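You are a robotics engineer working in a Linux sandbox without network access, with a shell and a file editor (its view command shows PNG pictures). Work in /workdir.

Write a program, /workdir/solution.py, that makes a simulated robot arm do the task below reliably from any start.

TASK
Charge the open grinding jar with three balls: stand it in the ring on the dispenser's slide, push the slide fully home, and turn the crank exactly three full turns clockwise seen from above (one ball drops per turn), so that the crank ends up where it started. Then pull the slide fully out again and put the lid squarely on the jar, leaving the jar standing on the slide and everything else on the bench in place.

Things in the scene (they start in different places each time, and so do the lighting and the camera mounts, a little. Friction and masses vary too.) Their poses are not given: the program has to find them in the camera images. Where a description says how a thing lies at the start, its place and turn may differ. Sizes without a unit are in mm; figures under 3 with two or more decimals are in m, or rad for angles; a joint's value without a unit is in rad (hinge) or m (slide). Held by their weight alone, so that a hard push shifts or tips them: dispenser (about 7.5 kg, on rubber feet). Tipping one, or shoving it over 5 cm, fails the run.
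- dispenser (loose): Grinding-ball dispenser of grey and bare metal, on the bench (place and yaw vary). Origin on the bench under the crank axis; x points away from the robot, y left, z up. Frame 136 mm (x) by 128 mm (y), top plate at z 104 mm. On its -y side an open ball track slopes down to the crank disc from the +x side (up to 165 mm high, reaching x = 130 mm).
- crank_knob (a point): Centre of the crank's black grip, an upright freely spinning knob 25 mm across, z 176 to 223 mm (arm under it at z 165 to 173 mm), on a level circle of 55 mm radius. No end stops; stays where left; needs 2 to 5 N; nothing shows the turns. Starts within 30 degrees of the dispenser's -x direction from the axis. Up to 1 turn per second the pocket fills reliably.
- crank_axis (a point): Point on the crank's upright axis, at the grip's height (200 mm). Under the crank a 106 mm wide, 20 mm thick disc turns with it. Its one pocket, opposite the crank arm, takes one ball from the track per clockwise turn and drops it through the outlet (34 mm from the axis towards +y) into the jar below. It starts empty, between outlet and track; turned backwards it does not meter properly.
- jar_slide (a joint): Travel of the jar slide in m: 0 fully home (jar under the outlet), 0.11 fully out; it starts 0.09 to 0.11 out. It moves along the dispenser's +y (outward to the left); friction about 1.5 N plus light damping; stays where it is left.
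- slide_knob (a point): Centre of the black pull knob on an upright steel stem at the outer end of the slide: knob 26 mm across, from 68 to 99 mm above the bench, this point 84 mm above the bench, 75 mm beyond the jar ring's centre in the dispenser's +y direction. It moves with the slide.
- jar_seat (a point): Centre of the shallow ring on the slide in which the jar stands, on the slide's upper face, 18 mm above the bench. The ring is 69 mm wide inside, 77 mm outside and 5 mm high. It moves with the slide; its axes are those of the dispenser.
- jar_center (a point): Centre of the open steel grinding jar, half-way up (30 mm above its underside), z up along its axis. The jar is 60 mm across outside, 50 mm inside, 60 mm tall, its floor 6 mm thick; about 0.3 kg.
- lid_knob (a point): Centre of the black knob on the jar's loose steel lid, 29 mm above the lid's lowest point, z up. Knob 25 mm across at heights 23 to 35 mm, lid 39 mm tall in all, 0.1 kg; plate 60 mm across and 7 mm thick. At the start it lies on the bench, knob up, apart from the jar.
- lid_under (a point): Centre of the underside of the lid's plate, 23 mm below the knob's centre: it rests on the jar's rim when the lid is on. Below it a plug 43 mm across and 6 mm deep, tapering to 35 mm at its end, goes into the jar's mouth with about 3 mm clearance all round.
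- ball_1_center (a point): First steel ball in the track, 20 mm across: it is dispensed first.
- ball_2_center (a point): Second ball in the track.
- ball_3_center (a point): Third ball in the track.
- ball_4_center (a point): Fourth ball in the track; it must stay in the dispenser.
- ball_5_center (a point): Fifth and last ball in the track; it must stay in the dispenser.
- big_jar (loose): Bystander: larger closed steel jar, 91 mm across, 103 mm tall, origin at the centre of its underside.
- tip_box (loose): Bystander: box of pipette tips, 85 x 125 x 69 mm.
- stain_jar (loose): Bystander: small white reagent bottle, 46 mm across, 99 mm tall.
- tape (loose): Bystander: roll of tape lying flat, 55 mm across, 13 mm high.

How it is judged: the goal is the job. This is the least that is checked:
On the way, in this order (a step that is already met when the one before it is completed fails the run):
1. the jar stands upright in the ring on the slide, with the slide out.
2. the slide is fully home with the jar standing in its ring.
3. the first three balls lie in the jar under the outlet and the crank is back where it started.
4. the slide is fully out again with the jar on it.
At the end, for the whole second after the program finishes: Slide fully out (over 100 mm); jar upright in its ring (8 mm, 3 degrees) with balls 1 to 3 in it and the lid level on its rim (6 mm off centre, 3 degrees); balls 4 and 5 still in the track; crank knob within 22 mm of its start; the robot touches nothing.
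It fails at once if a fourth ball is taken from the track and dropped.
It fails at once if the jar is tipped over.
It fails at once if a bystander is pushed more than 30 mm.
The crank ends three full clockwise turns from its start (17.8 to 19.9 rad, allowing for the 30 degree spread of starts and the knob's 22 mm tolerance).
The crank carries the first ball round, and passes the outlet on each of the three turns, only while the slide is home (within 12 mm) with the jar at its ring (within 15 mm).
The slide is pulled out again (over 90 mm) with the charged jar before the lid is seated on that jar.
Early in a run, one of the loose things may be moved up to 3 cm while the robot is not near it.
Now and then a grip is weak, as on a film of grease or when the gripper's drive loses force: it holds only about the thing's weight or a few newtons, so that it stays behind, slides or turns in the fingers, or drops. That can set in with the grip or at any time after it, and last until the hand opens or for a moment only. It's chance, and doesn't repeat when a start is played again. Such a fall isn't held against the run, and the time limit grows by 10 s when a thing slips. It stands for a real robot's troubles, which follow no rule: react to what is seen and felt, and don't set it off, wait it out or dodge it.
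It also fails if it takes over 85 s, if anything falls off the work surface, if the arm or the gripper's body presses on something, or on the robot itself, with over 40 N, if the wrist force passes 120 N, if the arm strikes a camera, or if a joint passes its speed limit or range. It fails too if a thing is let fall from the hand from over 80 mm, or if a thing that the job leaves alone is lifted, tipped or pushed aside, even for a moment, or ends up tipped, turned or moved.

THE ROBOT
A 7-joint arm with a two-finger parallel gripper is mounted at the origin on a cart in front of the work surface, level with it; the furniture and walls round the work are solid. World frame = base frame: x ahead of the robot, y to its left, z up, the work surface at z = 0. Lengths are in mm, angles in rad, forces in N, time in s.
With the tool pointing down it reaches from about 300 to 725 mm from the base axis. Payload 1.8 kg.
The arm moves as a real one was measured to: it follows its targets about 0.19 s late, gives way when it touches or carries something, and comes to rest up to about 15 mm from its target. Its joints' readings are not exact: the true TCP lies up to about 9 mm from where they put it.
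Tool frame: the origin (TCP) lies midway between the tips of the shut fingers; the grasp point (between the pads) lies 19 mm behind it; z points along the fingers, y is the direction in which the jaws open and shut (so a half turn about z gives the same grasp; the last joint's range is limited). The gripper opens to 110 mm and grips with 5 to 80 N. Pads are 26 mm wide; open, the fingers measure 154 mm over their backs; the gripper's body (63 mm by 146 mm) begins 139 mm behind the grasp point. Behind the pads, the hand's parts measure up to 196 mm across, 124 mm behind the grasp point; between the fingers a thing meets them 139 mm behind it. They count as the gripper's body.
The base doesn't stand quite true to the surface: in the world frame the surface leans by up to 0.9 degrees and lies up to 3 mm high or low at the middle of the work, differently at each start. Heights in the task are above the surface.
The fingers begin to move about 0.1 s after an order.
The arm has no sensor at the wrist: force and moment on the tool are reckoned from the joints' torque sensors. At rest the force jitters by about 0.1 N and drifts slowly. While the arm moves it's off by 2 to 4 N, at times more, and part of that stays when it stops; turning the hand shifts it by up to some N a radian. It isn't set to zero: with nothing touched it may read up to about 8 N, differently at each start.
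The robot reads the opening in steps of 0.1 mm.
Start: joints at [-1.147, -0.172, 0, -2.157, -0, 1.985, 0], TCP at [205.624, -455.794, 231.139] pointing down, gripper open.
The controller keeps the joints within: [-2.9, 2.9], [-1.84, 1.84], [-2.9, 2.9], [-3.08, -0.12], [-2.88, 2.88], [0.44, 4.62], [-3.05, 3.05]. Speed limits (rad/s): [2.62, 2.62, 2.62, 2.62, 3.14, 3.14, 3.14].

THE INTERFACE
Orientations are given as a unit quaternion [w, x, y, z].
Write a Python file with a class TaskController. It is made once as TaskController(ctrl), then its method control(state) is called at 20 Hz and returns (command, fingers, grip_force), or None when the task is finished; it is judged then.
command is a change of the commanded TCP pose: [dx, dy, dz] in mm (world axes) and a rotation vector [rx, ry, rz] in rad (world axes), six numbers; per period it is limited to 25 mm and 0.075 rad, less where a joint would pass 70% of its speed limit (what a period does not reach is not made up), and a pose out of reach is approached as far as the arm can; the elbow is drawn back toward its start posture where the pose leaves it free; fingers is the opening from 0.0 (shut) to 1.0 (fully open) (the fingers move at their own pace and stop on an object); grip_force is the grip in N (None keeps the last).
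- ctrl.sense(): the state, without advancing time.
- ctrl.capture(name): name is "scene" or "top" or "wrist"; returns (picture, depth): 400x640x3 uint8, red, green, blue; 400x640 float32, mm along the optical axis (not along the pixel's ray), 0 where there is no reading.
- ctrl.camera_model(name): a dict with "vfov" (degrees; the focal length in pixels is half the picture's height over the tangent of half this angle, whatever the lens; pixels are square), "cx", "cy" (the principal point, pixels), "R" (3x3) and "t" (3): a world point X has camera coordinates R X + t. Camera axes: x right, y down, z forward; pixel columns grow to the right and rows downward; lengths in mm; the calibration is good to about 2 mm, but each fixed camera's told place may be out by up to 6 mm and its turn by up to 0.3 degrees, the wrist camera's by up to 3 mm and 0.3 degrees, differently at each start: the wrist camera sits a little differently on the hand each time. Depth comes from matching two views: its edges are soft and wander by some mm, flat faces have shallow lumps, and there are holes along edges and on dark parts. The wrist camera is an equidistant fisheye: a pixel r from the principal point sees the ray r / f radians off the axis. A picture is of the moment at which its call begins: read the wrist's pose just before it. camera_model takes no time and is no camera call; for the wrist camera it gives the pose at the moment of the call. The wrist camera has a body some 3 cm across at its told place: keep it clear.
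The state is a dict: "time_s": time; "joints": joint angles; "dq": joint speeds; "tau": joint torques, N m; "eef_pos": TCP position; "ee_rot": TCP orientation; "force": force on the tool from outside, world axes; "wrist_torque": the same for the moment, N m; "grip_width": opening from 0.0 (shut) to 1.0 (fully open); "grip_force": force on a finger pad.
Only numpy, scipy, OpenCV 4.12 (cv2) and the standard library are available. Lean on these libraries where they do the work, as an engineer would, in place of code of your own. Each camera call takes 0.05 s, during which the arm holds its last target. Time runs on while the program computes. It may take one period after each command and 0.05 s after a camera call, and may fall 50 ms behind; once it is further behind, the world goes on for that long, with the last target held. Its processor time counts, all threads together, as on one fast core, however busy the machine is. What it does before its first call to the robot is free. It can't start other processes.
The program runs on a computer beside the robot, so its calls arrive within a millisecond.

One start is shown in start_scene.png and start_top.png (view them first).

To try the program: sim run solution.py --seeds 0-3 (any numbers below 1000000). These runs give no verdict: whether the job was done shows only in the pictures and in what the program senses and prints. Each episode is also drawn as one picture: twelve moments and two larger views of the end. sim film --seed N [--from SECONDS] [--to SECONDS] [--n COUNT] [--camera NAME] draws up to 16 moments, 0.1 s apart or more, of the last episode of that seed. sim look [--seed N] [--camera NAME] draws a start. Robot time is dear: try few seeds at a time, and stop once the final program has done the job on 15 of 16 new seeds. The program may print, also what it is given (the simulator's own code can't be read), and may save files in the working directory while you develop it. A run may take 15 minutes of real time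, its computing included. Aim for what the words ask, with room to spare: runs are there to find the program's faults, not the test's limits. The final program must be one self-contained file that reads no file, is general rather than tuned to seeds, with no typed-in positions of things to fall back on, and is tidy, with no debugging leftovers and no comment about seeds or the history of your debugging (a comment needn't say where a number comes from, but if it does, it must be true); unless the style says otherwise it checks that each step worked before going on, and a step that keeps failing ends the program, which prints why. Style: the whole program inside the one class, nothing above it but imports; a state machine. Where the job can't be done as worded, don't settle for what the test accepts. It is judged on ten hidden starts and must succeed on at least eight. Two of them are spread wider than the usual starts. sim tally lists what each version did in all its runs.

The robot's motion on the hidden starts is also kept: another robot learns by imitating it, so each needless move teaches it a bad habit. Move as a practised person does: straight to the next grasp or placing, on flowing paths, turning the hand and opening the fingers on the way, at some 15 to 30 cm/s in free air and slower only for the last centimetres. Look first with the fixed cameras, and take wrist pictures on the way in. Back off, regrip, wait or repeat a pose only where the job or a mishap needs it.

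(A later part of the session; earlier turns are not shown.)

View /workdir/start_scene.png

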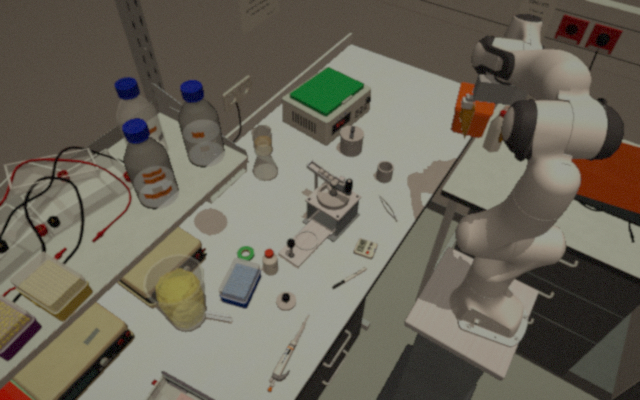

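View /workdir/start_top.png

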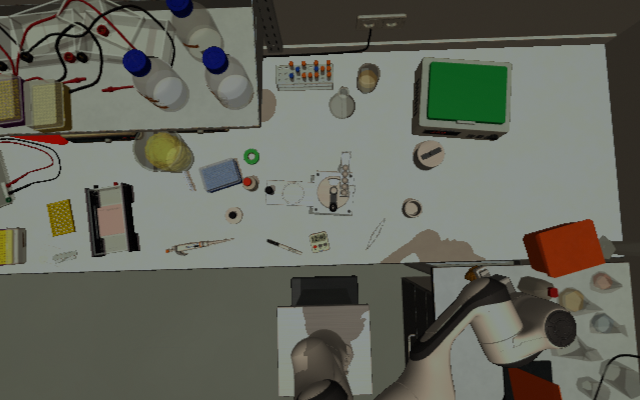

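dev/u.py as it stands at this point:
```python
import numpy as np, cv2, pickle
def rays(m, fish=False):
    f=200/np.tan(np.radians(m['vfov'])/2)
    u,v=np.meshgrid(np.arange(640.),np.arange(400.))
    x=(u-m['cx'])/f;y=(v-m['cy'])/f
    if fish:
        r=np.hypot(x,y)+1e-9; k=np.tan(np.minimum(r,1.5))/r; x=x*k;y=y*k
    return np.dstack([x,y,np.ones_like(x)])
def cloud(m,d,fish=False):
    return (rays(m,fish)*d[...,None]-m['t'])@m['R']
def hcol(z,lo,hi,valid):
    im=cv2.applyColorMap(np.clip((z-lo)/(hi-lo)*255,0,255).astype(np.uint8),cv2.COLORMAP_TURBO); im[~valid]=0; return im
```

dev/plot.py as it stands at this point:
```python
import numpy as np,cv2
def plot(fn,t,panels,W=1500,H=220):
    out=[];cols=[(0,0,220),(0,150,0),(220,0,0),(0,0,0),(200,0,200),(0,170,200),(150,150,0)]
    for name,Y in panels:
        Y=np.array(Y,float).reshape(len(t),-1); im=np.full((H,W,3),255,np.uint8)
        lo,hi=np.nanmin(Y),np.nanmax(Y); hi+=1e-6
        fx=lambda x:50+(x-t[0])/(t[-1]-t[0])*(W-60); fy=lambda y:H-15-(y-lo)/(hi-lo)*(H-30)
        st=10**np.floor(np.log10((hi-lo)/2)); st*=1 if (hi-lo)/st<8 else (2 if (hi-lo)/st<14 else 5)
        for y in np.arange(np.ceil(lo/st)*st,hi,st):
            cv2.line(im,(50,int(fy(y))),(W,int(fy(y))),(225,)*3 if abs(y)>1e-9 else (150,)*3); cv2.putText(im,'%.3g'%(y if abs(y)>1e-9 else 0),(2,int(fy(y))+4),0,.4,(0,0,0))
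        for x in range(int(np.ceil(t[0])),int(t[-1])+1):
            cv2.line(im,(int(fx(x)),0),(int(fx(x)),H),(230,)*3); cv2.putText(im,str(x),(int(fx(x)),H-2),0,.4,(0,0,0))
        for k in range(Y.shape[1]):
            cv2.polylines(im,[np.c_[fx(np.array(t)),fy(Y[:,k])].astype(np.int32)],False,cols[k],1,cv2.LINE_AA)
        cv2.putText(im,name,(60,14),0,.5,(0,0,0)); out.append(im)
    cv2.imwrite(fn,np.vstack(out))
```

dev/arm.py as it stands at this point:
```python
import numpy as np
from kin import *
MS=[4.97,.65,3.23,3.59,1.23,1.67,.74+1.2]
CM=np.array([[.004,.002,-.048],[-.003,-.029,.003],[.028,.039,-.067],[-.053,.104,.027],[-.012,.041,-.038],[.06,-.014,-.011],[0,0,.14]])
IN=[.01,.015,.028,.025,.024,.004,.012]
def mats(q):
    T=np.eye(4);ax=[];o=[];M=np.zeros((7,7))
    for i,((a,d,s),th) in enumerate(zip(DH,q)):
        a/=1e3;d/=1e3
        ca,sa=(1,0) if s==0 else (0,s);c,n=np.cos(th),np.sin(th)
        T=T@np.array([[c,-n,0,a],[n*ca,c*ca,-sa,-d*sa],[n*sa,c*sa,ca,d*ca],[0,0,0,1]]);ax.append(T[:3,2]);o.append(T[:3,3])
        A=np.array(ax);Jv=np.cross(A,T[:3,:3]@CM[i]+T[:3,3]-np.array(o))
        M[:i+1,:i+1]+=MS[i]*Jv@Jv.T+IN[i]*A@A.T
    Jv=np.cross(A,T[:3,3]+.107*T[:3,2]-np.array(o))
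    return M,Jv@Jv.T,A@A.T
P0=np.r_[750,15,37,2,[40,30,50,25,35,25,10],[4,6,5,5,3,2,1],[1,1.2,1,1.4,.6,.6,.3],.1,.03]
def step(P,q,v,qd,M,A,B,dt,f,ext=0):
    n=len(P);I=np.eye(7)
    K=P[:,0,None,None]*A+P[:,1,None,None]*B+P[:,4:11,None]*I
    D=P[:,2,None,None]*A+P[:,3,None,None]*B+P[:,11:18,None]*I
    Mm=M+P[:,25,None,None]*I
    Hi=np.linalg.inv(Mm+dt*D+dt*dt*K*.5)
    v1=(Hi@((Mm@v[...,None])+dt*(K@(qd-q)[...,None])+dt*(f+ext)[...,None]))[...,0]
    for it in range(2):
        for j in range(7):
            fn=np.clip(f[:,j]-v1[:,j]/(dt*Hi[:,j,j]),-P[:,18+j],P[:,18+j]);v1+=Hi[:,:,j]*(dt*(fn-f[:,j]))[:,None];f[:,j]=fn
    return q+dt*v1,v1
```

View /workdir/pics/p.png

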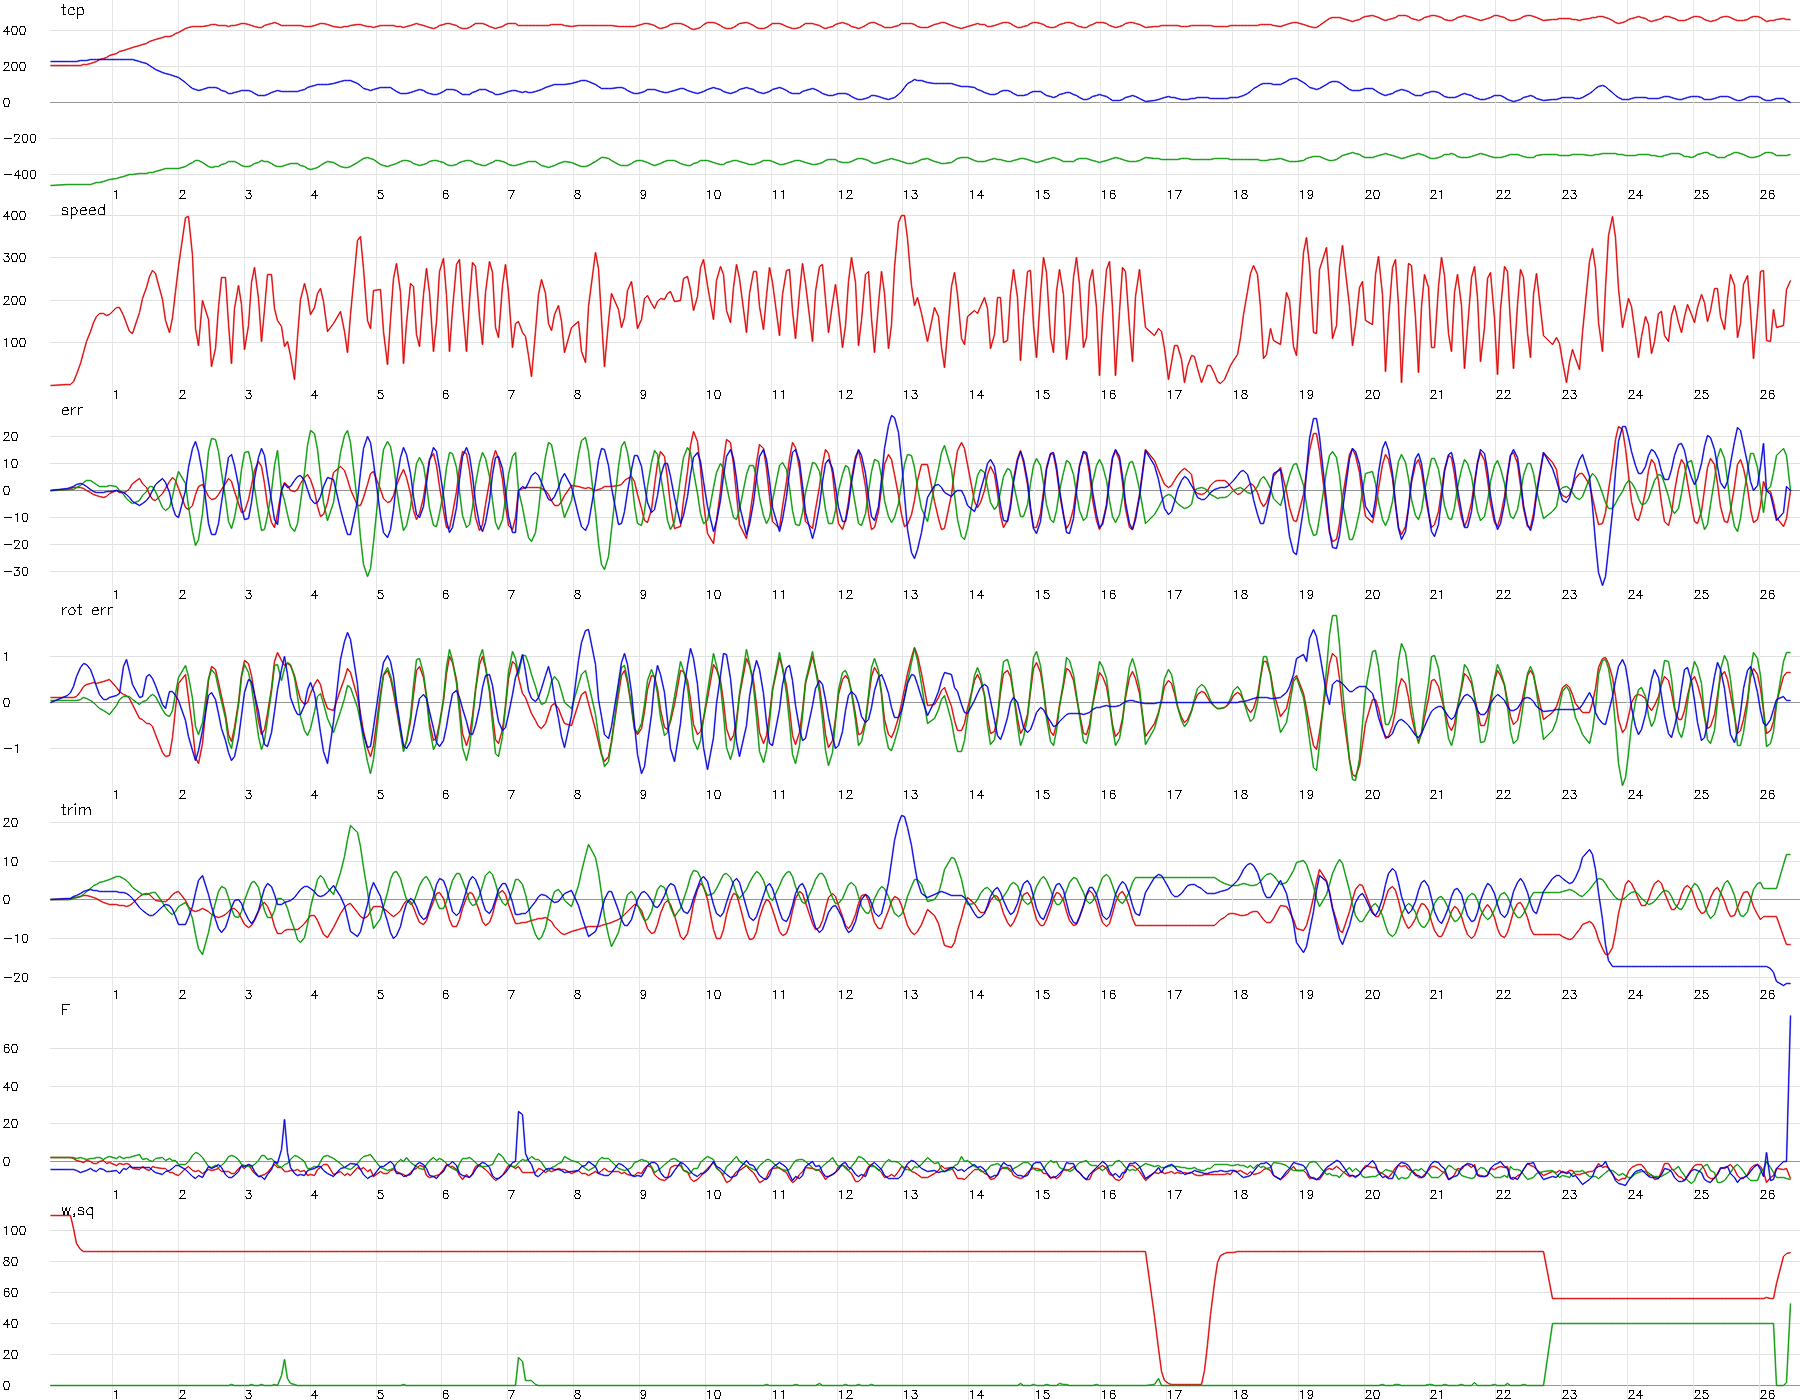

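```bash
cd /workdir; cp data/run0.pkl data/osc.pkl; cat > dev/a9.py <<'E'
from u import *; from plot import plot; from arm import *
D=[pickle.load(open('/workdir/data/qq.pkl','rb'))]
d=pickle.load(open('/workdir/data/osc.pkl','rb'));L=d['L'][:-1]
pj={round(p['st']['time_s']+.05,2) for p in d['pics']}
q0=np.array([-1.147,-0.172,0,-2.157,0,1.985,0]);W=np.array([1e-3]*3+[1]*3);qc=q0.copy();QC=[];t=[];Q=[]
for l in L:
    Rh=Rot.from_matrix(fk(l['q'])[1]);Rc=Rot.from_rotvec(l['trim'][3:]+.6*l['err'][3:])*Rot.from_euler('z',l['goal'][3]-l['model'][3])*Rot.from_rotvec(l['err'][3:])*Rh
    for it in range(3):
        p,R,J=fk(qc,348.3);J=J*W[:,None];Jp=np.linalg.pinv(J)
        qc=qc+Jp@(np.r_[l['cmd']-p,(Rc*Rot.from_matrix(R).inv()).as_rotvec()]*W)+(.035*(np.eye(7)-Jp@J)@((q0-qc)*[0,1,1,1,1,1,0]) if it==0 else 0)
    QC.append(qc);t.append(l['t']);Q.append(l['q'])
n=np.searchsorted(t,16.4);D.append((np.array(t[:n]),np.array(Q[:n]),np.array(QC[:n])))
PP=np.array([l['tcp'] for l in L[:n]])
pre=[([mats(q) for q in Q],np.array([fk(q,348.3)[2][:3] for q in Q]),np.array([fk(q,348.3)[0] for q in Q])) for t,Q,QC in D]
def sim(P):
  res=[]
  for di,((t,Q,QC),(MM,JJ,PF)) in enumerate(zip(D,pre)):
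    n=len(P);q=np.tile(Q[0],(n,1));v=np.zeros((n,7));f=v.copy();out=[q];dt=.0125;qd=q.copy();tt=t[0]
    T=np.arange(t[0]-.5,t[-1]+.5,.0025);H=QC[np.clip(np.searchsorted(t,T,'right')-1,0,None)];H=cv2.blur(H,(1,9))
    for i in range(len(t)-1):
        while tt<t[i+1]-dt/2:
            x=(tt+dt/2-P[:,27]-T[0])/.0025;k=x.astype(int);w=(x-k)[:,None]
            qd=qd+(H[k]*(1-w)+H[k+1]*w-qd)*(1-np.exp(-dt/P[:,26:27]))
            q,v=step(P,q,v,qd,*MM[i],dt,f);tt+=dt
        out.append(q)
    r=np.einsum('tij,tnj->nti',JJ,np.array(out)-Q[:,None])
    if di: r=r+PF-PP
    res.append(r)
    if not di: res.append((np.array(out)-Q[:,None]).transpose(1,0,2)[...,4:]*200)
  return np.concatenate(res,1)
P0=np.r_[P0,.06];P0[26]=.02
x=np.zeros(len(P0))
for it in range(14):
    X=np.vstack([x,x+.03*np.eye(len(x))]);R=sim(P0*np.exp(X));r=R[0].ravel();J=(R[1:].reshape(len(x),-1)-r).T/.03
    print(it,np.sqrt((R[0][:500]**2).mean(0)).round(2),np.sqrt((R[0][-300:]**2).mean(0)).round(2))
    C=[x-np.linalg.solve(J.T@J+(l+60)*np.eye(len(x)),J.T@r+60*x) for l in (1,100,1e3,1e4,1e5)]
    c=(sim(P0*np.exp(np.array(C)))**2).sum((1,2));x=C[np.argmin(c)]
P=P0*np.exp(x);np.set_printoptions(suppress=True);print(P.round(3));np.save('/workdir/data/arm.npy',P)
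E
time python3 dev/a9.py
```

```text
0 [6.49 7.56 4.93] [12.22 11.9  12.93]
1 [3.55 2.42 1.85] [5.54 3.99 5.42]
2 [3.22 1.27 0.97] [4.47 1.78 4.25]
3 [2.9  0.91 0.66] [4.33 1.55 4.18]
4 [2.9  0.88 0.64] [4.33 1.51 4.17]
5 [2.89 0.92 0.61] [4.31 1.5  4.18]
6 [2.9  0.92 0.61] [4.32 1.48 4.18]
7 [2.9  0.91 0.61] [4.32 1.47 4.18]
8 [2.9  0.91 0.61] [4.33 1.47 4.18]
9 [2.9  0.91 0.61] [4.33 1.47 4.18]
10 [2.9  0.91 0.61] [4.33 1.47 4.18]
11 [2.9  0.91 0.61] [4.33 1.47 4.18]
12 [2.9  0.91 0.6 ] [4.33 1.47 4.18]
13 [2.9  0.91 0.6 ] [4.33 1.47 4.18]
[410.256  15.81   36.181   2.05   39.157  27.508  66.326  29.383  28.535
  33.302  12.519   2.275   7.378   4.912   6.268   4.815   2.309   1.18
   0.594   0.55    1.117   0.722   0.623   1.087   0.449   0.059   0.033
   0.077]

real	0m18.902s
user	0m19.325s
sys	0m0.082s
```

```bash
cd /workdir; cat > dev/a10.py <<'E'
from u import *; from plot import plot; from arm import *
from multiprocessing import Pool
P=np.load('/workdir/data/arm.npy')[None]
q0=np.array([-1.147,-0.172,0,-2.157,0,1.985,0]);W=np.array([1e-3]*3+[1]*3)
def traj():
    out=[np.array([205.6,-455.8,231.1,-1.147])];marks=[]
    def mv(q,T,w,mark=False):
        a=out[-1];n=int(T*20)
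        for i in range(1,n+1):
            u=i/n;out.append(a+(np.array(q)-a)*(3*u**2-2*u**3))
        out.extend([out[-1]]*int(w*20))
        if mark:marks.append(len(out)-1)
    mv([432,-328,110,0],1.7,0);mv([432,-328,30,0],.8,.3,1);mv([432,-328,30,0],.1,.4);mv([432,-328,80,0],.5,0);mv([400,-100,80,.8],1.3,0);mv([500,67,80,1.6],1.2,0);mv([502,65,45,1.6],.9,0,1);mv([502,65,45,1.6],.1,.4);mv([496,142,70,1.6],.7,.3,1);mv([496,142,70,1.6],.1,.4);mv([496,42,70,1.6],1.2,.5);mv([496,42,250,1.6],1,0);mv([452,-63,250,1.6],.8,0);mv([452,-63,190,1.6],.6,.3,1);mv([452,-63,250,1.6],.6,0);mv([560,250,100,1.6],1.9,0);mv([560,250,20,1.6],.8,.3,1);mv([560,250,120,1.6],.8,0);mv([600,100,130,1.6],1,0);mv([603,102,90,1.6],.9,0,1);mv([603,102,90,1.6],.1,1.5)
    return np.array(out),marks
T,marks=traj()
def run(g,extra=0):
    kp,ki,kd,kpr,kir,nd,a1,a2,nl=g
    q=q0[None].copy();v=np.zeros((1,7));f=v.copy();qc=q0.copy();qd=q.copy();I=np.zeros(6);E=[];m=T[0].copy();mv=np.zeros(4);H=[qc]*20;G=[T[0]]*20;ep=np.zeros(6)
    for r in T:
        for k in range(5):
            mv+=.01*(G[-1-nd]-m-a1*mv)/a2;m+=.01*mv
        G.append(r)
        p,R,J=fk(q[0],348.3);O=lambda y:Rot.from_euler('xz',[np.pi,y])
        e=np.r_[m[:3]-p,(O(m[3])*Rot.from_matrix(R).inv()).as_rotvec()];E.append(e)
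        I+=.05*np.r_[ki*e[:3]+nl*np.clip(e[:3],-1.5,1.5),kir*e[3:]];u=I+e*np.repeat([kp,kpr],3)+kd*(e-ep)/.05*[1,1,1,0,0,0];ep=e
        pc=r[:3]+u[:3];Rc=Rot.from_rotvec(u[3:])*O(r[3])
        for it in range(2):
            p,R,J=fk(qc,348.3);J=J*W[:,None];Jp=np.linalg.pinv(J)
            qc=qc+Jp@(np.r_[pc-p,(Rc*Rot.from_matrix(R).inv()).as_rotvec()]*W)+(.035*(np.eye(7)-Jp@J)@((q0-qc)*[0,1,1,1,1,1,0]) if it==0 else 0)
        M=mats(q[0])
        for k in range(4):
            H.append(qc);qd=qd+(H[-7-extra]-qd)*(1-np.exp(-.0125/P[0,26]));q,v=step(P,q,v,qd,*M,.0125,f)
    return np.array(E)
def ev(g):
    E=run(g);E2=run(g,2);s=lambda E:'rms %s max %s end %s rot %.2f'%(np.sqrt((E[:,:3]**2).mean(0)).round(1),np.abs(E[:,:3]).max(0).round(0),np.linalg.norm(E[marks,:2],axis=1).round(1),np.degrees(np.sqrt((E[marks,3:5]**2).mean())))
    return '%s\n    %s\n    %s'%(g,s(E),s(E2))
if __name__=='__main__':
    import sys
    for r in Pool(4).map(ev,eval(sys.argv[1])):print(r)
E
export OMP_NUM_THREADS=1; python3 dev/a10.py "[(0,0,0,0,0,1,.16,.008,0),(1.4,4,.13,.6,2.5,0,.205,.02,0)]+[(kp,ki,kd,.2,1.5,1,.16,.008,0) for kp in (0.2,.5) for ki in (1.5,2.5) for kd in (0,.04,.08)]+[(.4,2,.05,.2,1.5,1,.16,.008,nl) for nl in (2,4)]+[(.4,2,.05,.2,1.5,1,a1,a2,0) for a1,a2 in ((.14,.008),(.18,.008),(.2,.01),(.18,.014))]+[(.4,2,.05,0,0,1,.18,.01,0),(.4,2,.05,.4,3,1,.18,.01,0)]"
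```

```text
(0, 0, 0, 0, 0, 1, 0.16, 0.008, 0)
    rms [6.2 4.1 4.1] max [16. 12. 14.] end [6.3 6.6 5.  5.6 6.3 6.2] rot 0.82
    rms [7.  5.3 5.7] max [18. 17. 19.] end [6.2 6.7 5.  5.6 6.3 6.2] rot 0.81
(1.4, 4, 0.13, 0.6, 2.5, 0, 0.205, 0.02, 0)
    rms [562.7 340.3 394.7] max [1412. 1064. 1151.] end [  27.7  727.9  705.1 1095.8  446.5  870.4] rot 69.80
    rms [569.4 358.  394.8] max [1616. 1175. 1258.] end [  48.9 1500.5  519.8  330.2 1019.7  676. ] rot 71.70
(0.2, 1.5, 0, 0.2, 1.5, 1, 0.16, 0.008, 0)
    rms [4.2 3.2 3.9] max [11. 11. 11.] end [0.2 2.8 3.7 8.  1.8 6.2] rot 0.71
    rms [4.9 4.5 5.5] max [14. 14. 17.] end [0.9 1.2 6.1 8.6 2.1 6.4] rot 0.74
(0.2, 1.5, 0.04, 0.2, 1.5, 1, 0.16, 0.008, 0)
    rms [4.2 3.  3.4] max [11. 10. 10.] end [0.8 2.9 3.8 8.1 3.2 5.4] rot 0.69
    rms [4.8 4.2 4.9] max [14. 14. 15.] end [1.3 1.7 4.3 8.8 3.7 6.1] rot 0.74
(0.2, 1.5, 0.08, 0.2, 1.5, 1, 0.16, 0.008, 0)
    rms [4.1 2.9 3.1] max [11. 10.  9.] end [1.6 2.  3.3 7.7 3.7 4.9] rot 0.68
    rms [4.7 4.  4.5] max [14. 13. 14.] end [2.1 1.5 3.5 8.6 5.1 5.5] rot 0.72
(0.2, 2.5, 0, 0.2, 1.5, 1, 0.16, 0.008, 0)
    rms [4.  3.1 4.3] max [10. 10. 12.] end [1.5 4.4 4.4 6.4 1.2 6.1] rot 0.72
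    rms [4.6 4.3 6. ] max [12. 12. 17.] end [2.1 5.2 8.6 6.7 2.4 6.2] rot 0.73
(0.2, 2.5, 0.04, 0.2, 1.5, 1, 0.16, 0.008, 0)
    rms [3.8 2.8 3.6] max [10.  8. 10.] end [0.4 2.9 2.8 7.3 0.9 5.9] rot 0.71
    rms [4.5 3.9 5.1] max [12. 11. 15.] end [0.5 3.1 5.7 8.1 0.6 6.3] rot 0.76
(0.2, 2.5, 0.08, 0.2, 1.5, 1, 0.16, 0.008, 0)
    rms [3.7 2.6 3.1] max [10.  8.  9.] end [1.3 2.8 2.5 7.3 1.6 5.6] rot 0.69
    rms [4.3 3.7 4.5] max [12. 11. 14.] end [1.3 1.3 3.6 8.2 1.9 6.1] rot 0.73
(0.5, 1.5, 0, 0.2, 1.5, 1, 0.16, 0.008, 0)
    rms [3.6 2.7 3.5] max [ 9. 10. 11.] end [1.7 4.3 3.5 6.4 0.5 3.6] rot 0.72
    rms [4.1 3.7 4.9] max [12. 13. 16.] end [2.4 3.4 5.3 6.6 0.9 4.1] rot 0.77
(0.5, 1.5, 0.04, 0.2, 1.5, 1, 0.16, 0.008, 0)
    rms [3.6 2.6 3.1] max [10.  9. 10.] end [0.6 3.2 3.2 6.7 1.9 4.3] rot 0.70
    rms [4.1 3.6 4.4] max [12. 12. 14.] end [1.7 3.8 4.2 7.6 1.6 4.8] rot 0.76
(0.5, 1.5, 0.08, 0.2, 1.5, 1, 0.16, 0.008, 0)
    rms [3.5 2.5 2.8] max [10.  9.  9.] end [0.7 2.1 2.8 6.6 2.7 3.9] rot 0.68
    rms [4.  3.4 4. ] max [11. 11. 14.] end [1.8 2.1 2.7 7.6 3.  4.7] rot 0.73
(0.5, 2.5, 0, 0.2, 1.5, 1, 0.16, 0.008, 0)
    rms [3.4 2.7 3.7] max [ 9.  8. 11.] end [2.3 3.9 2.4 5.2 1.3 4.7] rot 0.73
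    rms [4.  3.6 5.4] max [11. 11. 16.] end [3.3 4.4 6.3 5.2 2.4 4.5] rot 0.77
(0.5, 2.5, 0.04, 0.2, 1.5, 1, 0.16, 0.008, 0)
    rms [3.4 2.4 3.2] max [ 9.  8. 10.] end [0.9 4.1 2.7 5.9 1.2 4.8] rot 0.71
    rms [3.8 3.4 4.5] max [11. 10. 14.] end [2.1 2.7 3.1 6.7 1.2 5.3] rot 0.78
(0.5, 2.5, 0.08, 0.2, 1.5, 1, 0.16, 0.008, 0)
    rms [3.2 2.3 2.8] max [9. 7. 9.] end [0.5 3.1 2.4 6.1 1.9 4. ] rot 0.68
    rms [3.8 3.2 4.1] max [10. 10. 13.] end [0.9 2.9 1.8 7.4 1.7 5. ] rot 0.75
(0.4, 2, 0.05, 0.2, 1.5, 1, 0.16, 0.008, 2)
    rms [3.4 2.4 3.2] max [ 9.  7. 10.] end [0.7 3.7 2.5 6.3 1.3 4.6] rot 0.70
    rms [4.  3.4 4.5] max [11. 11. 15.] end [1.4 2.3 3.2 7.3 1.4 5.7] rot 0.76
(0.4, 2, 0.05, 0.2, 1.5, 1, 0.16, 0.008, 4)
    rms [3.4 2.5 3.3] max [ 9.  8. 12.] end [1.8 3.7 1.7 5.7 0.8 3.9] rot 0.70
    rms [4.  3.3 4.7] max [10.  9. 16.] end [2.6 3.5 3.5 6.8 2.1 5.4] rot 0.77
(0.4, 2, 0.05, 0.2, 1.5, 1, 0.14, 0.008, 0)
    rms [3.9 2.9 3.7] max [11.  9. 12.] end [0.7 1.7 2.1 6.9 2.7 4.8] rot 0.70
    rms [4.5 4.2 5.2] max [13. 13. 17.] end [1.3 1.3 3.8 8.  2.3 5.5] rot 0.76
(0.4, 2, 0.05, 0.2, 1.5, 1, 0.18, 0.008, 0)
    rms [3.4 2.7 2.8] max [9. 8. 8.] end [0.6 4.5 3.6 6.6 2.  5.8] rot 0.69
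    rms [3.8 3.2 3.9] max [10. 11. 12.] end [0.9 4.4 4.1 7.5 1.7 6. ] rot 0.76
(0.4, 2, 0.05, 0.2, 1.5, 1, 0.2, 0.01, 0)
    rms [3.2 3.1 2.6] max [ 9. 10.  9.] end [1.1 5.6 3.8 6.5 2.  7.1] rot 0.69
    rms [3.6 3.1 3.4] max [ 9. 10. 10.] end [1.3 5.3 3.8 7.2 1.8 6.7] rot 0.75
(0.4, 2, 0.05, 0.2, 1.5, 1, 0.18, 0.014, 0)
    rms [3.3 2.3 2.1] max [9. 7. 6.] end [0.3 4.1 3.9 6.4 2.2 5.6] rot 0.69
    rms [3.7 2.6 3.2] max [10.  9. 10.] end [0.4 3.8 2.8 7.3 1.9 6. ] rot 0.75
(0.4, 2, 0.05, 0, 0, 1, 0.18, 0.01, 0)
    rms [3.6 2.5 2.6] max [9. 8. 7.] end [0.9 1.4 4.7 7.1 1.5 8.6] rot 0.83
    rms [3.8 3.  3.7] max [10. 10. 12.] end [1.  1.2 4.  7.7 1.3 8.3] rot 0.83
(0.4, 2, 0.05, 0.4, 3, 1, 0.18, 0.01, 0)
    rms [3.1 2.5 2.6] max [9. 7. 8.] end [1.4 1.5 2.7 6.1 2.7 3.5] rot 0.45
    rms [3.7 3.  3.7] max [11.  9. 12.] end [0.5 0.8 1.6 7.2 2.7 3.8] rot 0.51
```

```bash
cd /workdir; python3 - <<'E'
s=open('dev/a10.py').read()
s=s.replace("kp,ki,kd,kpr,kir,nd,a1,a2,nl=g","kp,ki,kd,kpr,kir,nd,a1,a2,nl,kf,ke,v0,kl,al=g;S=np.zeros(7);rp=T[0];ff=np.zeros(6)")
s=s.replace("        pc=r[:3]","""        Jw=J*W[:,None];Jp=np.linalg.pinv(Jw);vr=(r-rp)/.05;rp=r
        qv=Jp@(np.r_[vr[:3],0,0,vr[3]]*W);qn=.7*(np.eye(7)-Jp@Jw)@((q0-q[0])*[0,1,1,1,1,1,0]);qe=Jp@(e*W)*ke
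        if MODE==0: S+=al*(np.tanh((qv+qn+qe)/v0)-S)
        else: S=np.clip(S+(qv+qn+qe)*.05/v0,-1,1)
        if FULL:
            M,A,B=mats(q[0]);p_=P[0];K=p_[0]*A+p_[1]*B+np.diag(p_[4:11]);D=p_[2]*A+p_[3]*B+np.diag(p_[11:18])
            u=u+J@(np.linalg.solve(K,kf*p_[18:25]*S)+kl*(np.linalg.solve(K,D@qv)-.13*qv))
        else: u=u+J@(kf*DB*S+kl*(TAU-.2)*qv)
        pc=r[:3]""")
s=s.replace("def run(","import os\nMODE=int(os.environ.get('MODE',0));FULL=int(os.environ.get('FULL',0));DB=np.array([8,11,8,10,14,17,16])*1e-3;TAU=np.array([.15,.25,.15,.27,.22,.18,.19])\ndef run(")
open('dev/a11.py','w').write(s)
E
export OMP_NUM_THREADS=1; for F in 0 1; do echo FULL $F; FULL=$F python3 dev/a11.py "[(.4,2,.05,.4,2.5,1,.17,.012,0,kf,ke,v0,kl,.6) for kf,ke,v0,kl in ((0,0,.02,0),(1,0,.02,0),(1,0,.02,1),(1,3,.02,1),(.7,3,.02,1),(1,6,.03,1),(.8,6,.02,0))]";  FULL=$F MODE=1 python3 dev/a11.py "[(.4,2,.05,.4,2.5,1,.17,.012,0,kf,ke,v0,kl,.6) for kf,ke,v0,kl in ((1,0,.003,1),(1,1,.003,1),(.8,1,.003,1),(1,2,.006,1))]"; done
```

```text
FULL 0
(0.4, 2, 0.05, 0.4, 2.5, 1, 0.17, 0.012, 0, 0, 0, 0.02, 0, 0.6)
    rms [3.2 2.2 2.5] max [9. 7. 8.] end [1.4 1.  2.6 6.3 2.7 2.8] rot 0.50
    rms [3.8 2.9 3.7] max [11.  9. 12.] end [0.8 0.8 1.5 7.4 2.9 3.9] rot 0.57
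(0.4, 2, 0.05, 0.4, 2.5, 1, 0.17, 0.012, 0, 1, 0, 0.02, 0, 0.6)
    rms [3.5 3.4 3.2] max [9. 9. 9.] end [2.1 2.4 3.8 7.3 1.4 5.5] rot 0.40
    rms [3.7 2.8 3.3] max [11.  8. 10.] end [2.4 2.  2.1 7.4 0.8 4.5] rot 0.43
(0.4, 2, 0.05, 0.4, 2.5, 1, 0.17, 0.012, 0, 1, 0, 0.02, 1, 0.6)
    rms [4.8 2.7 6.5] max [15. 10. 17.] end [3.1 2.7 0.5 2.8 2.4 2.4] rot 0.32
    rms [5.1 2.9 5.8] max [18. 11. 15.] end [3.3 2.4 1.5 2.4 2.9 1. ] rot 0.32
(0.4, 2, 0.05, 0.4, 2.5, 1, 0.17, 0.012, 0, 1, 3, 0.02, 1, 0.6)
    rms [4.7 2.7 6.2] max [15. 10. 17.] end [5.2 3.  4.2 3.5 5.1 2.5] rot 0.52
    rms [5.  3.  5.8] max [16. 10. 15.] end [5.6 2.6 5.  4.7 5.  4.4] rot 0.53
(0.4, 2, 0.05, 0.4, 2.5, 1, 0.17, 0.012, 0, 0.7, 3, 0.02, 1, 0.6)
    rms [4.6 2.5 5.4] max [15. 10. 16.] end [4.2 2.2 2.8 2.6 4.  2.5] rot 0.41
    rms [5.  3.  4.8] max [16. 10. 14.] end [4.4 2.1 3.7 3.4 4.3 3.6] rot 0.45
(0.4, 2, 0.05, 0.4, 2.5, 1, 0.17, 0.012, 0, 1, 6, 0.03, 1, 0.6)
    rms [4.5 2.6 5.9] max [16. 10. 17.] end [5.6 2.8 3.5 4.7 5.6 2.4] rot 0.56
    rms [4.8 3.4 5.5] max [16. 10. 15.] end [6.9 2.1 4.8 6.6 6.5 3.4] rot 0.66
(0.4, 2, 0.05, 0.4, 2.5, 1, 0.17, 0.012, 0, 0.8, 6, 0.02, 0, 0.6)
    rms [2.8 2.9 2.6] max [7. 8. 9.] end [1.5 2.4 4.2 3.  1.5 4.5] rot 0.28
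    rms [3.3 2.8 3.2] max [10.  8. 10.] end [1.2 1.2 2.5 3.2 3.2 3.1] rot 0.35
(0.4, 2, 0.05, 0.4, 2.5, 1, 0.17, 0.012, 0, 1, 0, 0.003, 1, 0.6)
    rms [5.  3.1 6.8] max [16. 12. 20.] end [1.9 4.2 2.1 3.3 0.7 2.8] rot 0.29
    rms [5.2 3.3 6.3] max [17. 12. 18.] end [2.  4.  3.4 3.1 1.2 1.6] rot 0.29
(0.4, 2, 0.05, 0.4, 2.5, 1, 0.17, 0.012, 0, 1, 1, 0.003, 1, 0.6)
    rms [4.9 3.1 6.6] max [16. 12. 18.] end [1.5 3.9 0.9 2.9 0.5 2.9] rot 0.28
    rms [5.1 3.3 6. ] max [16. 13. 15.] end [1.7 3.1 3.4 3.6 1.  2.4] rot 0.27
(0.4, 2, 0.05, 0.4, 2.5, 1, 0.17, 0.012, 0, 0.8, 1, 0.003, 1, 0.6)
    rms [4.8 2.8 5.9] max [16. 11. 16.] end [2.4 3.3 1.1 2.9 1.5 2.3] rot 0.30
    rms [5.  3.2 5.3] max [15. 11. 14.] end [2.8 2.8 3.5 3.4 2.1 1.6] rot 0.29
(0.4, 2, 0.05, 0.4, 2.5, 1, 0.17, 0.012, 0, 1, 2, 0.006, 1, 0.6)
    rms [4.8 3.1 6.5] max [16. 12. 19.] end [1.6 5.  2.4 3.6 1.  2.6] rot 0.34
    rms [5.1 3.5 6. ] max [16. 12. 16.] end [1.9 3.5 4.8 3.9 0.9 3.1] rot 0.30
FULL 1
(0.4, 2, 0.05, 0.4, 2.5, 1, 0.17, 0.012, 0, 0, 0, 0.02, 0, 0.6)
    rms [3.2 2.2 2.5] max [9. 7. 8.] end [1.4 1.  2.6 6.3 2.7 2.8] rot 0.50
    rms [3.8 2.9 3.7] max [11.  9. 12.] end [0.8 0.8 1.5 7.4 2.9 3.9] rot 0.57
(0.4, 2, 0.05, 0.4, 2.5, 1, 0.17, 0.012, 0, 1, 0, 0.02, 0, 0.6)
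    rms [2.4 2.2 2.1] max [8. 7. 7.] end [2.6 1.9 2.2 6.3 1.5 1.3] rot 0.45
    rms [2.7 2.2 3. ] max [9. 6. 9.] end [3.  1.3 1.2 6.6 1.2 0.6] rot 0.48
(0.4, 2, 0.05, 0.4, 2.5, 1, 0.17, 0.012, 0, 1, 0, 0.02, 1, 0.6)
    rms [1.6 2.2 2.3] max [4. 7. 7.] end [1.5 0.8 1.5 5.1 1.3 1.9] rot 0.44
    rms [2.1 3.3 3.6] max [ 6. 10. 12.] end [1.7 1.1 3.8 4.7 1.8 3.1] rot 0.44
(0.4, 2, 0.05, 0.4, 2.5, 1, 0.17, 0.012, 0, 1, 3, 0.02, 1, 0.6)
    rms [1.3 2.  2.3] max [4. 6. 8.] end [1.5 0.9 1.7 3.5 1.2 0.9] rot 0.38
    rms [2.  3.2 3.6] max [ 6. 10. 12.] end [1.4 1.4 4.4 3.4 1.4 1.8] rot 0.38
(0.4, 2, 0.05, 0.4, 2.5, 1, 0.17, 0.012, 0, 0.7, 3, 0.02, 1, 0.6)
    rms [1.7 2.3 2.5] max [5. 7. 8.] end [1.1 1.2 2.  3.8 0.6 1.6] rot 0.37
    rms [2.4 3.5 3.8] max [ 7. 11. 12.] end [1.5 2.  4.1 4.  1.  2.4] rot 0.39
(0.4, 2, 0.05, 0.4, 2.5, 1, 0.17, 0.012, 0, 1, 6, 0.03, 1, 0.6)
    rms [1.3 2.  2.3] max [4. 6. 7.] end [1.8 1.1 1.7 3.  1.7 1.1] rot 0.38
    rms [1.9 3.2 3.6] max [ 6. 10. 12.] end [1.3 1.7 4.4 3.2 0.5 2. ] rot 0.37
(0.4, 2, 0.05, 0.4, 2.5, 1, 0.17, 0.012, 0, 0.8, 6, 0.02, 0, 0.6)
    rms [2. 2. 2.] max [6. 6. 6.] end [1.6 1.6 2.  4.4 0.8 2. ] rot 0.40
    rms [2.5 2.  3.1] max [ 8.  6. 10.] end [2.3 1.2 1.4 5.2 0.9 0.5] rot 0.44
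(0.4, 2, 0.05, 0.4, 2.5, 1, 0.17, 0.012, 0, 1, 0, 0.003, 1, 0.6)
    rms [1.2 2.1 2.5] max [3. 7. 7.] end [0.4 0.4 2.5 0.8 0.8 1.8] rot 0.19
    rms [1.9 3.2 3.7] max [ 6. 11. 12.] end [0.9 0.9 5.2 0.7 1.6 2.2] rot 0.21
(0.4, 2, 0.05, 0.4, 2.5, 1, 0.17, 0.012, 0, 1, 1, 0.003, 1, 0.6)
    rms [1.2 2.1 2.4] max [3. 7. 7.] end [0.4 0.4 2.5 1.2 0.9 1.3] rot 0.21
    rms [1.9 3.3 3.6] max [ 6. 10. 12.] end [0.8 0.9 5.2 1.3 1.9 1.9] rot 0.23
(0.4, 2, 0.05, 0.4, 2.5, 1, 0.17, 0.012, 0, 0.8, 1, 0.003, 1, 0.6)
    rms [1.5 2.2 2.5] max [4. 8. 8.] end [0.7 0.3 2.5 2.2 1.  0.9] rot 0.24
    rms [2.1 3.4 3.8] max [ 7. 12. 12.] end [1.4 1.1 5.2 1.8 2.  1.9] rot 0.24
(0.4, 2, 0.05, 0.4, 2.5, 1, 0.17, 0.012, 0, 1, 2, 0.006, 1, 0.6)
    rms [1.2 2.2 2.4] max [4. 8. 7.] end [0.1 0.6 3.4 0.9 0.2 1.7] rot 0.21
    rms [1.9 3.4 3.7] max [ 6. 12. 12.] end [0.7 0.9 6.2 1.4 1.2 2.4] rot 0.24
```

```bash
cd /workdir; export OMP_NUM_THREADS=1; FULL=1 MODE=1 python3 dev/a11.py "[(.4,2,.05,.4,2.5,1,a1,a2,0,.9,1,.003,1,.6) for a1 in (.17,.185,.2) for a2 in (.014,.018,.022)]+[(kp,ki,kd,.3,2,1,.185,.018,0,.9,1,.003,1,.6) for kp,ki,kd in ((.3,1.5,.04),(.6,2.5,.07),(.3,2.5,.05))]"
```

```bash
cd /workdir; cat > dev/pics.py <<'E'
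from u import *; import sys
d=pickle.load(open(f'/workdir/data/{sys.argv[1]}.pkl','rb'));out=[]
for k in map(int,sys.argv[2:]):
    p=d['pics'][k];P=cloud(p['m'],p['d'],p['n']=='wrist');a=p['rgb'][...,::-1].copy();cv2.putText(a,'#%d %.1f %s'%(k,p['st']['time_s'],p['state']),(4,390),0,.5,(255,255,255))
    out.append(np.hstack([a,hcol(P[...,2],-10,230,p['d']>0)]))
cv2.imwrite('/workdir/pics/w.png',np.vstack(out))
E
python3 dev/pics.py osc 27 28
```

View /workdir/pics/w.png

```text
(0.4, 2, 0.05, 0.4, 2.5, 1, 0.17, 0.014, 0, 0.9, 1, 0.003, 1, 0.6)
    rms [1.3 1.9 2.1] max [3. 7. 7.] end [0.7 0.3 1.7 1.6 1.1 1.3] rot 0.21
    rms [1.9 3.1 3.4] max [ 6. 10. 11.] end [1.3 1.2 4.3 1.5 2.1 1.9] rot 0.22
(0.4, 2, 0.05, 0.4, 2.5, 1, 0.17, 0.018, 0, 0.9, 1, 0.003, 1, 0.6)
    rms [1.2 1.4 1.6] max [3. 5. 5.] end [1.  0.7 0.3 1.4 1.5 1.8] rot 0.19
    rms [1.8 2.6 2.8] max [5. 9. 9.] end [1.7 1.7 2.5 1.8 2.4 2.4] rot 0.20
(0.4, 2, 0.05, 0.4, 2.5, 1, 0.17, 0.022, 0, 0.9, 1, 0.003, 1, 0.6)
    rms [1.2 1.3 1.3] max [4. 5. 4.] end [1.4 1.3 2.  1.2 1.9 2.3] rot 0.16
    rms [1.8 2.2 2.3] max [5. 8. 8.] end [2.  2.5 0.6 2.5 2.8 3.2] rot 0.18
(0.4, 2, 0.05, 0.4, 2.5, 1, 0.185, 0.014, 0, 0.9, 1, 0.003, 1, 0.6)
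    rms [1.1 1.9 2.1] max [3. 7. 7.] end [0.2 1.  1.7 2.4 0.4 1.4] rot 0.23
    rms [1.6 2.8 3.1] max [ 5.  9. 10.] end [0.8 0.3 4.2 1.7 1.4 1.3] rot 0.24
(0.4, 2, 0.05, 0.4, 2.5, 1, 0.185, 0.018, 0, 0.9, 1, 0.003, 1, 0.6)
    rms [1.  1.6 1.6] max [3. 7. 5.] end [0.5 0.7 0.3 1.8 0.9 1.7] rot 0.19
    rms [1.5 2.3 2.5] max [4. 8. 8.] end [1.3 0.9 2.6 1.8 1.8 1.9] rot 0.22
(0.4, 2, 0.05, 0.4, 2.5, 1, 0.185, 0.022, 0, 0.9, 1, 0.003, 1, 0.6)
    rms [1.  1.5 1.3] max [3. 7. 4.] end [0.9 0.8 1.6 1.3 1.3 1.6] rot 0.18
    rms [1.5 1.9 2. ] max [4. 7. 6.] end [1.6 1.6 0.9 2.  2.2 2.6] rot 0.20
(0.4, 2, 0.05, 0.4, 2.5, 1, 0.2, 0.014, 0, 0.9, 1, 0.003, 1, 0.6)
    rms [1.1 2.3 2.3] max [3. 8. 8.] end [0.6 1.8 1.7 2.9 0.5 1.9] rot 0.23
    rms [1.4 2.7 3. ] max [4. 8. 9.] end [0.1 0.8 4.2 2.6 0.4 1.1] rot 0.27
(0.4, 2, 0.05, 0.4, 2.5, 1, 0.2, 0.018, 0, 0.9, 1, 0.003, 1, 0.6)
    rms [1.  2.  1.9] max [3. 8. 6.] end [0.2 1.5 0.4 2.6 0.1 1.8] rot 0.22
    rms [1.3 2.2 2.5] max [4. 8. 7.] end [0.6 0.7 2.8 2.5 1.  1.7] rot 0.25
(0.4, 2, 0.05, 0.4, 2.5, 1, 0.2, 0.022, 0, 0.9, 1, 0.003, 1, 0.6)
    rms [1.  2.  1.7] max [4. 8. 6.] end [0.3 1.1 1.1 2.  0.6 1.3] rot 0.20
    rms [1.3 1.9 2. ] max [4. 8. 6.] end [1.  1.  1.2 2.4 1.5 2. ] rot 0.23
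(0.3, 1.5, 0.04, 0.3, 2, 1, 0.185, 0.018, 0, 0.9, 1, 0.003, 1, 0.6)
    rms [1.  1.6 1.6] max [3. 6. 5.] end [0.4 0.6 0.7 1.6 0.9 1.4] rot 0.20
    rms [1.6 2.4 2.6] max [5. 8. 8.] end [1.4 1.5 3.  1.8 2.1 2. ] rot 0.22
(0.6, 2.5, 0.07, 0.3, 2, 1, 0.185, 0.018, 0, 0.9, 1, 0.003, 1, 0.6)
    rms [0.9 1.4 1.5] max [3. 7. 5.] end [0.8 0.6 0.8 1.3 0.9 1.8] rot 0.19
    rms [1.4 2.1 2.4] max [4. 7. 8.] end [0.5 0.9 1.  2.  1.3 2.2] rot 0.24
(0.3, 2.5, 0.05, 0.3, 2, 1, 0.185, 0.018, 0, 0.9, 1, 0.003, 1, 0.6)
    rms [1.  1.7 1.7] max [3. 7. 5.] end [0.6 0.7 0.6 1.7 0.9 2.2] rot 0.21
    rms [1.5 2.4 2.7] max [4. 8. 8.] end [0.9 0.7 3.5 1.8 1.2 2.2] rot 0.23
```

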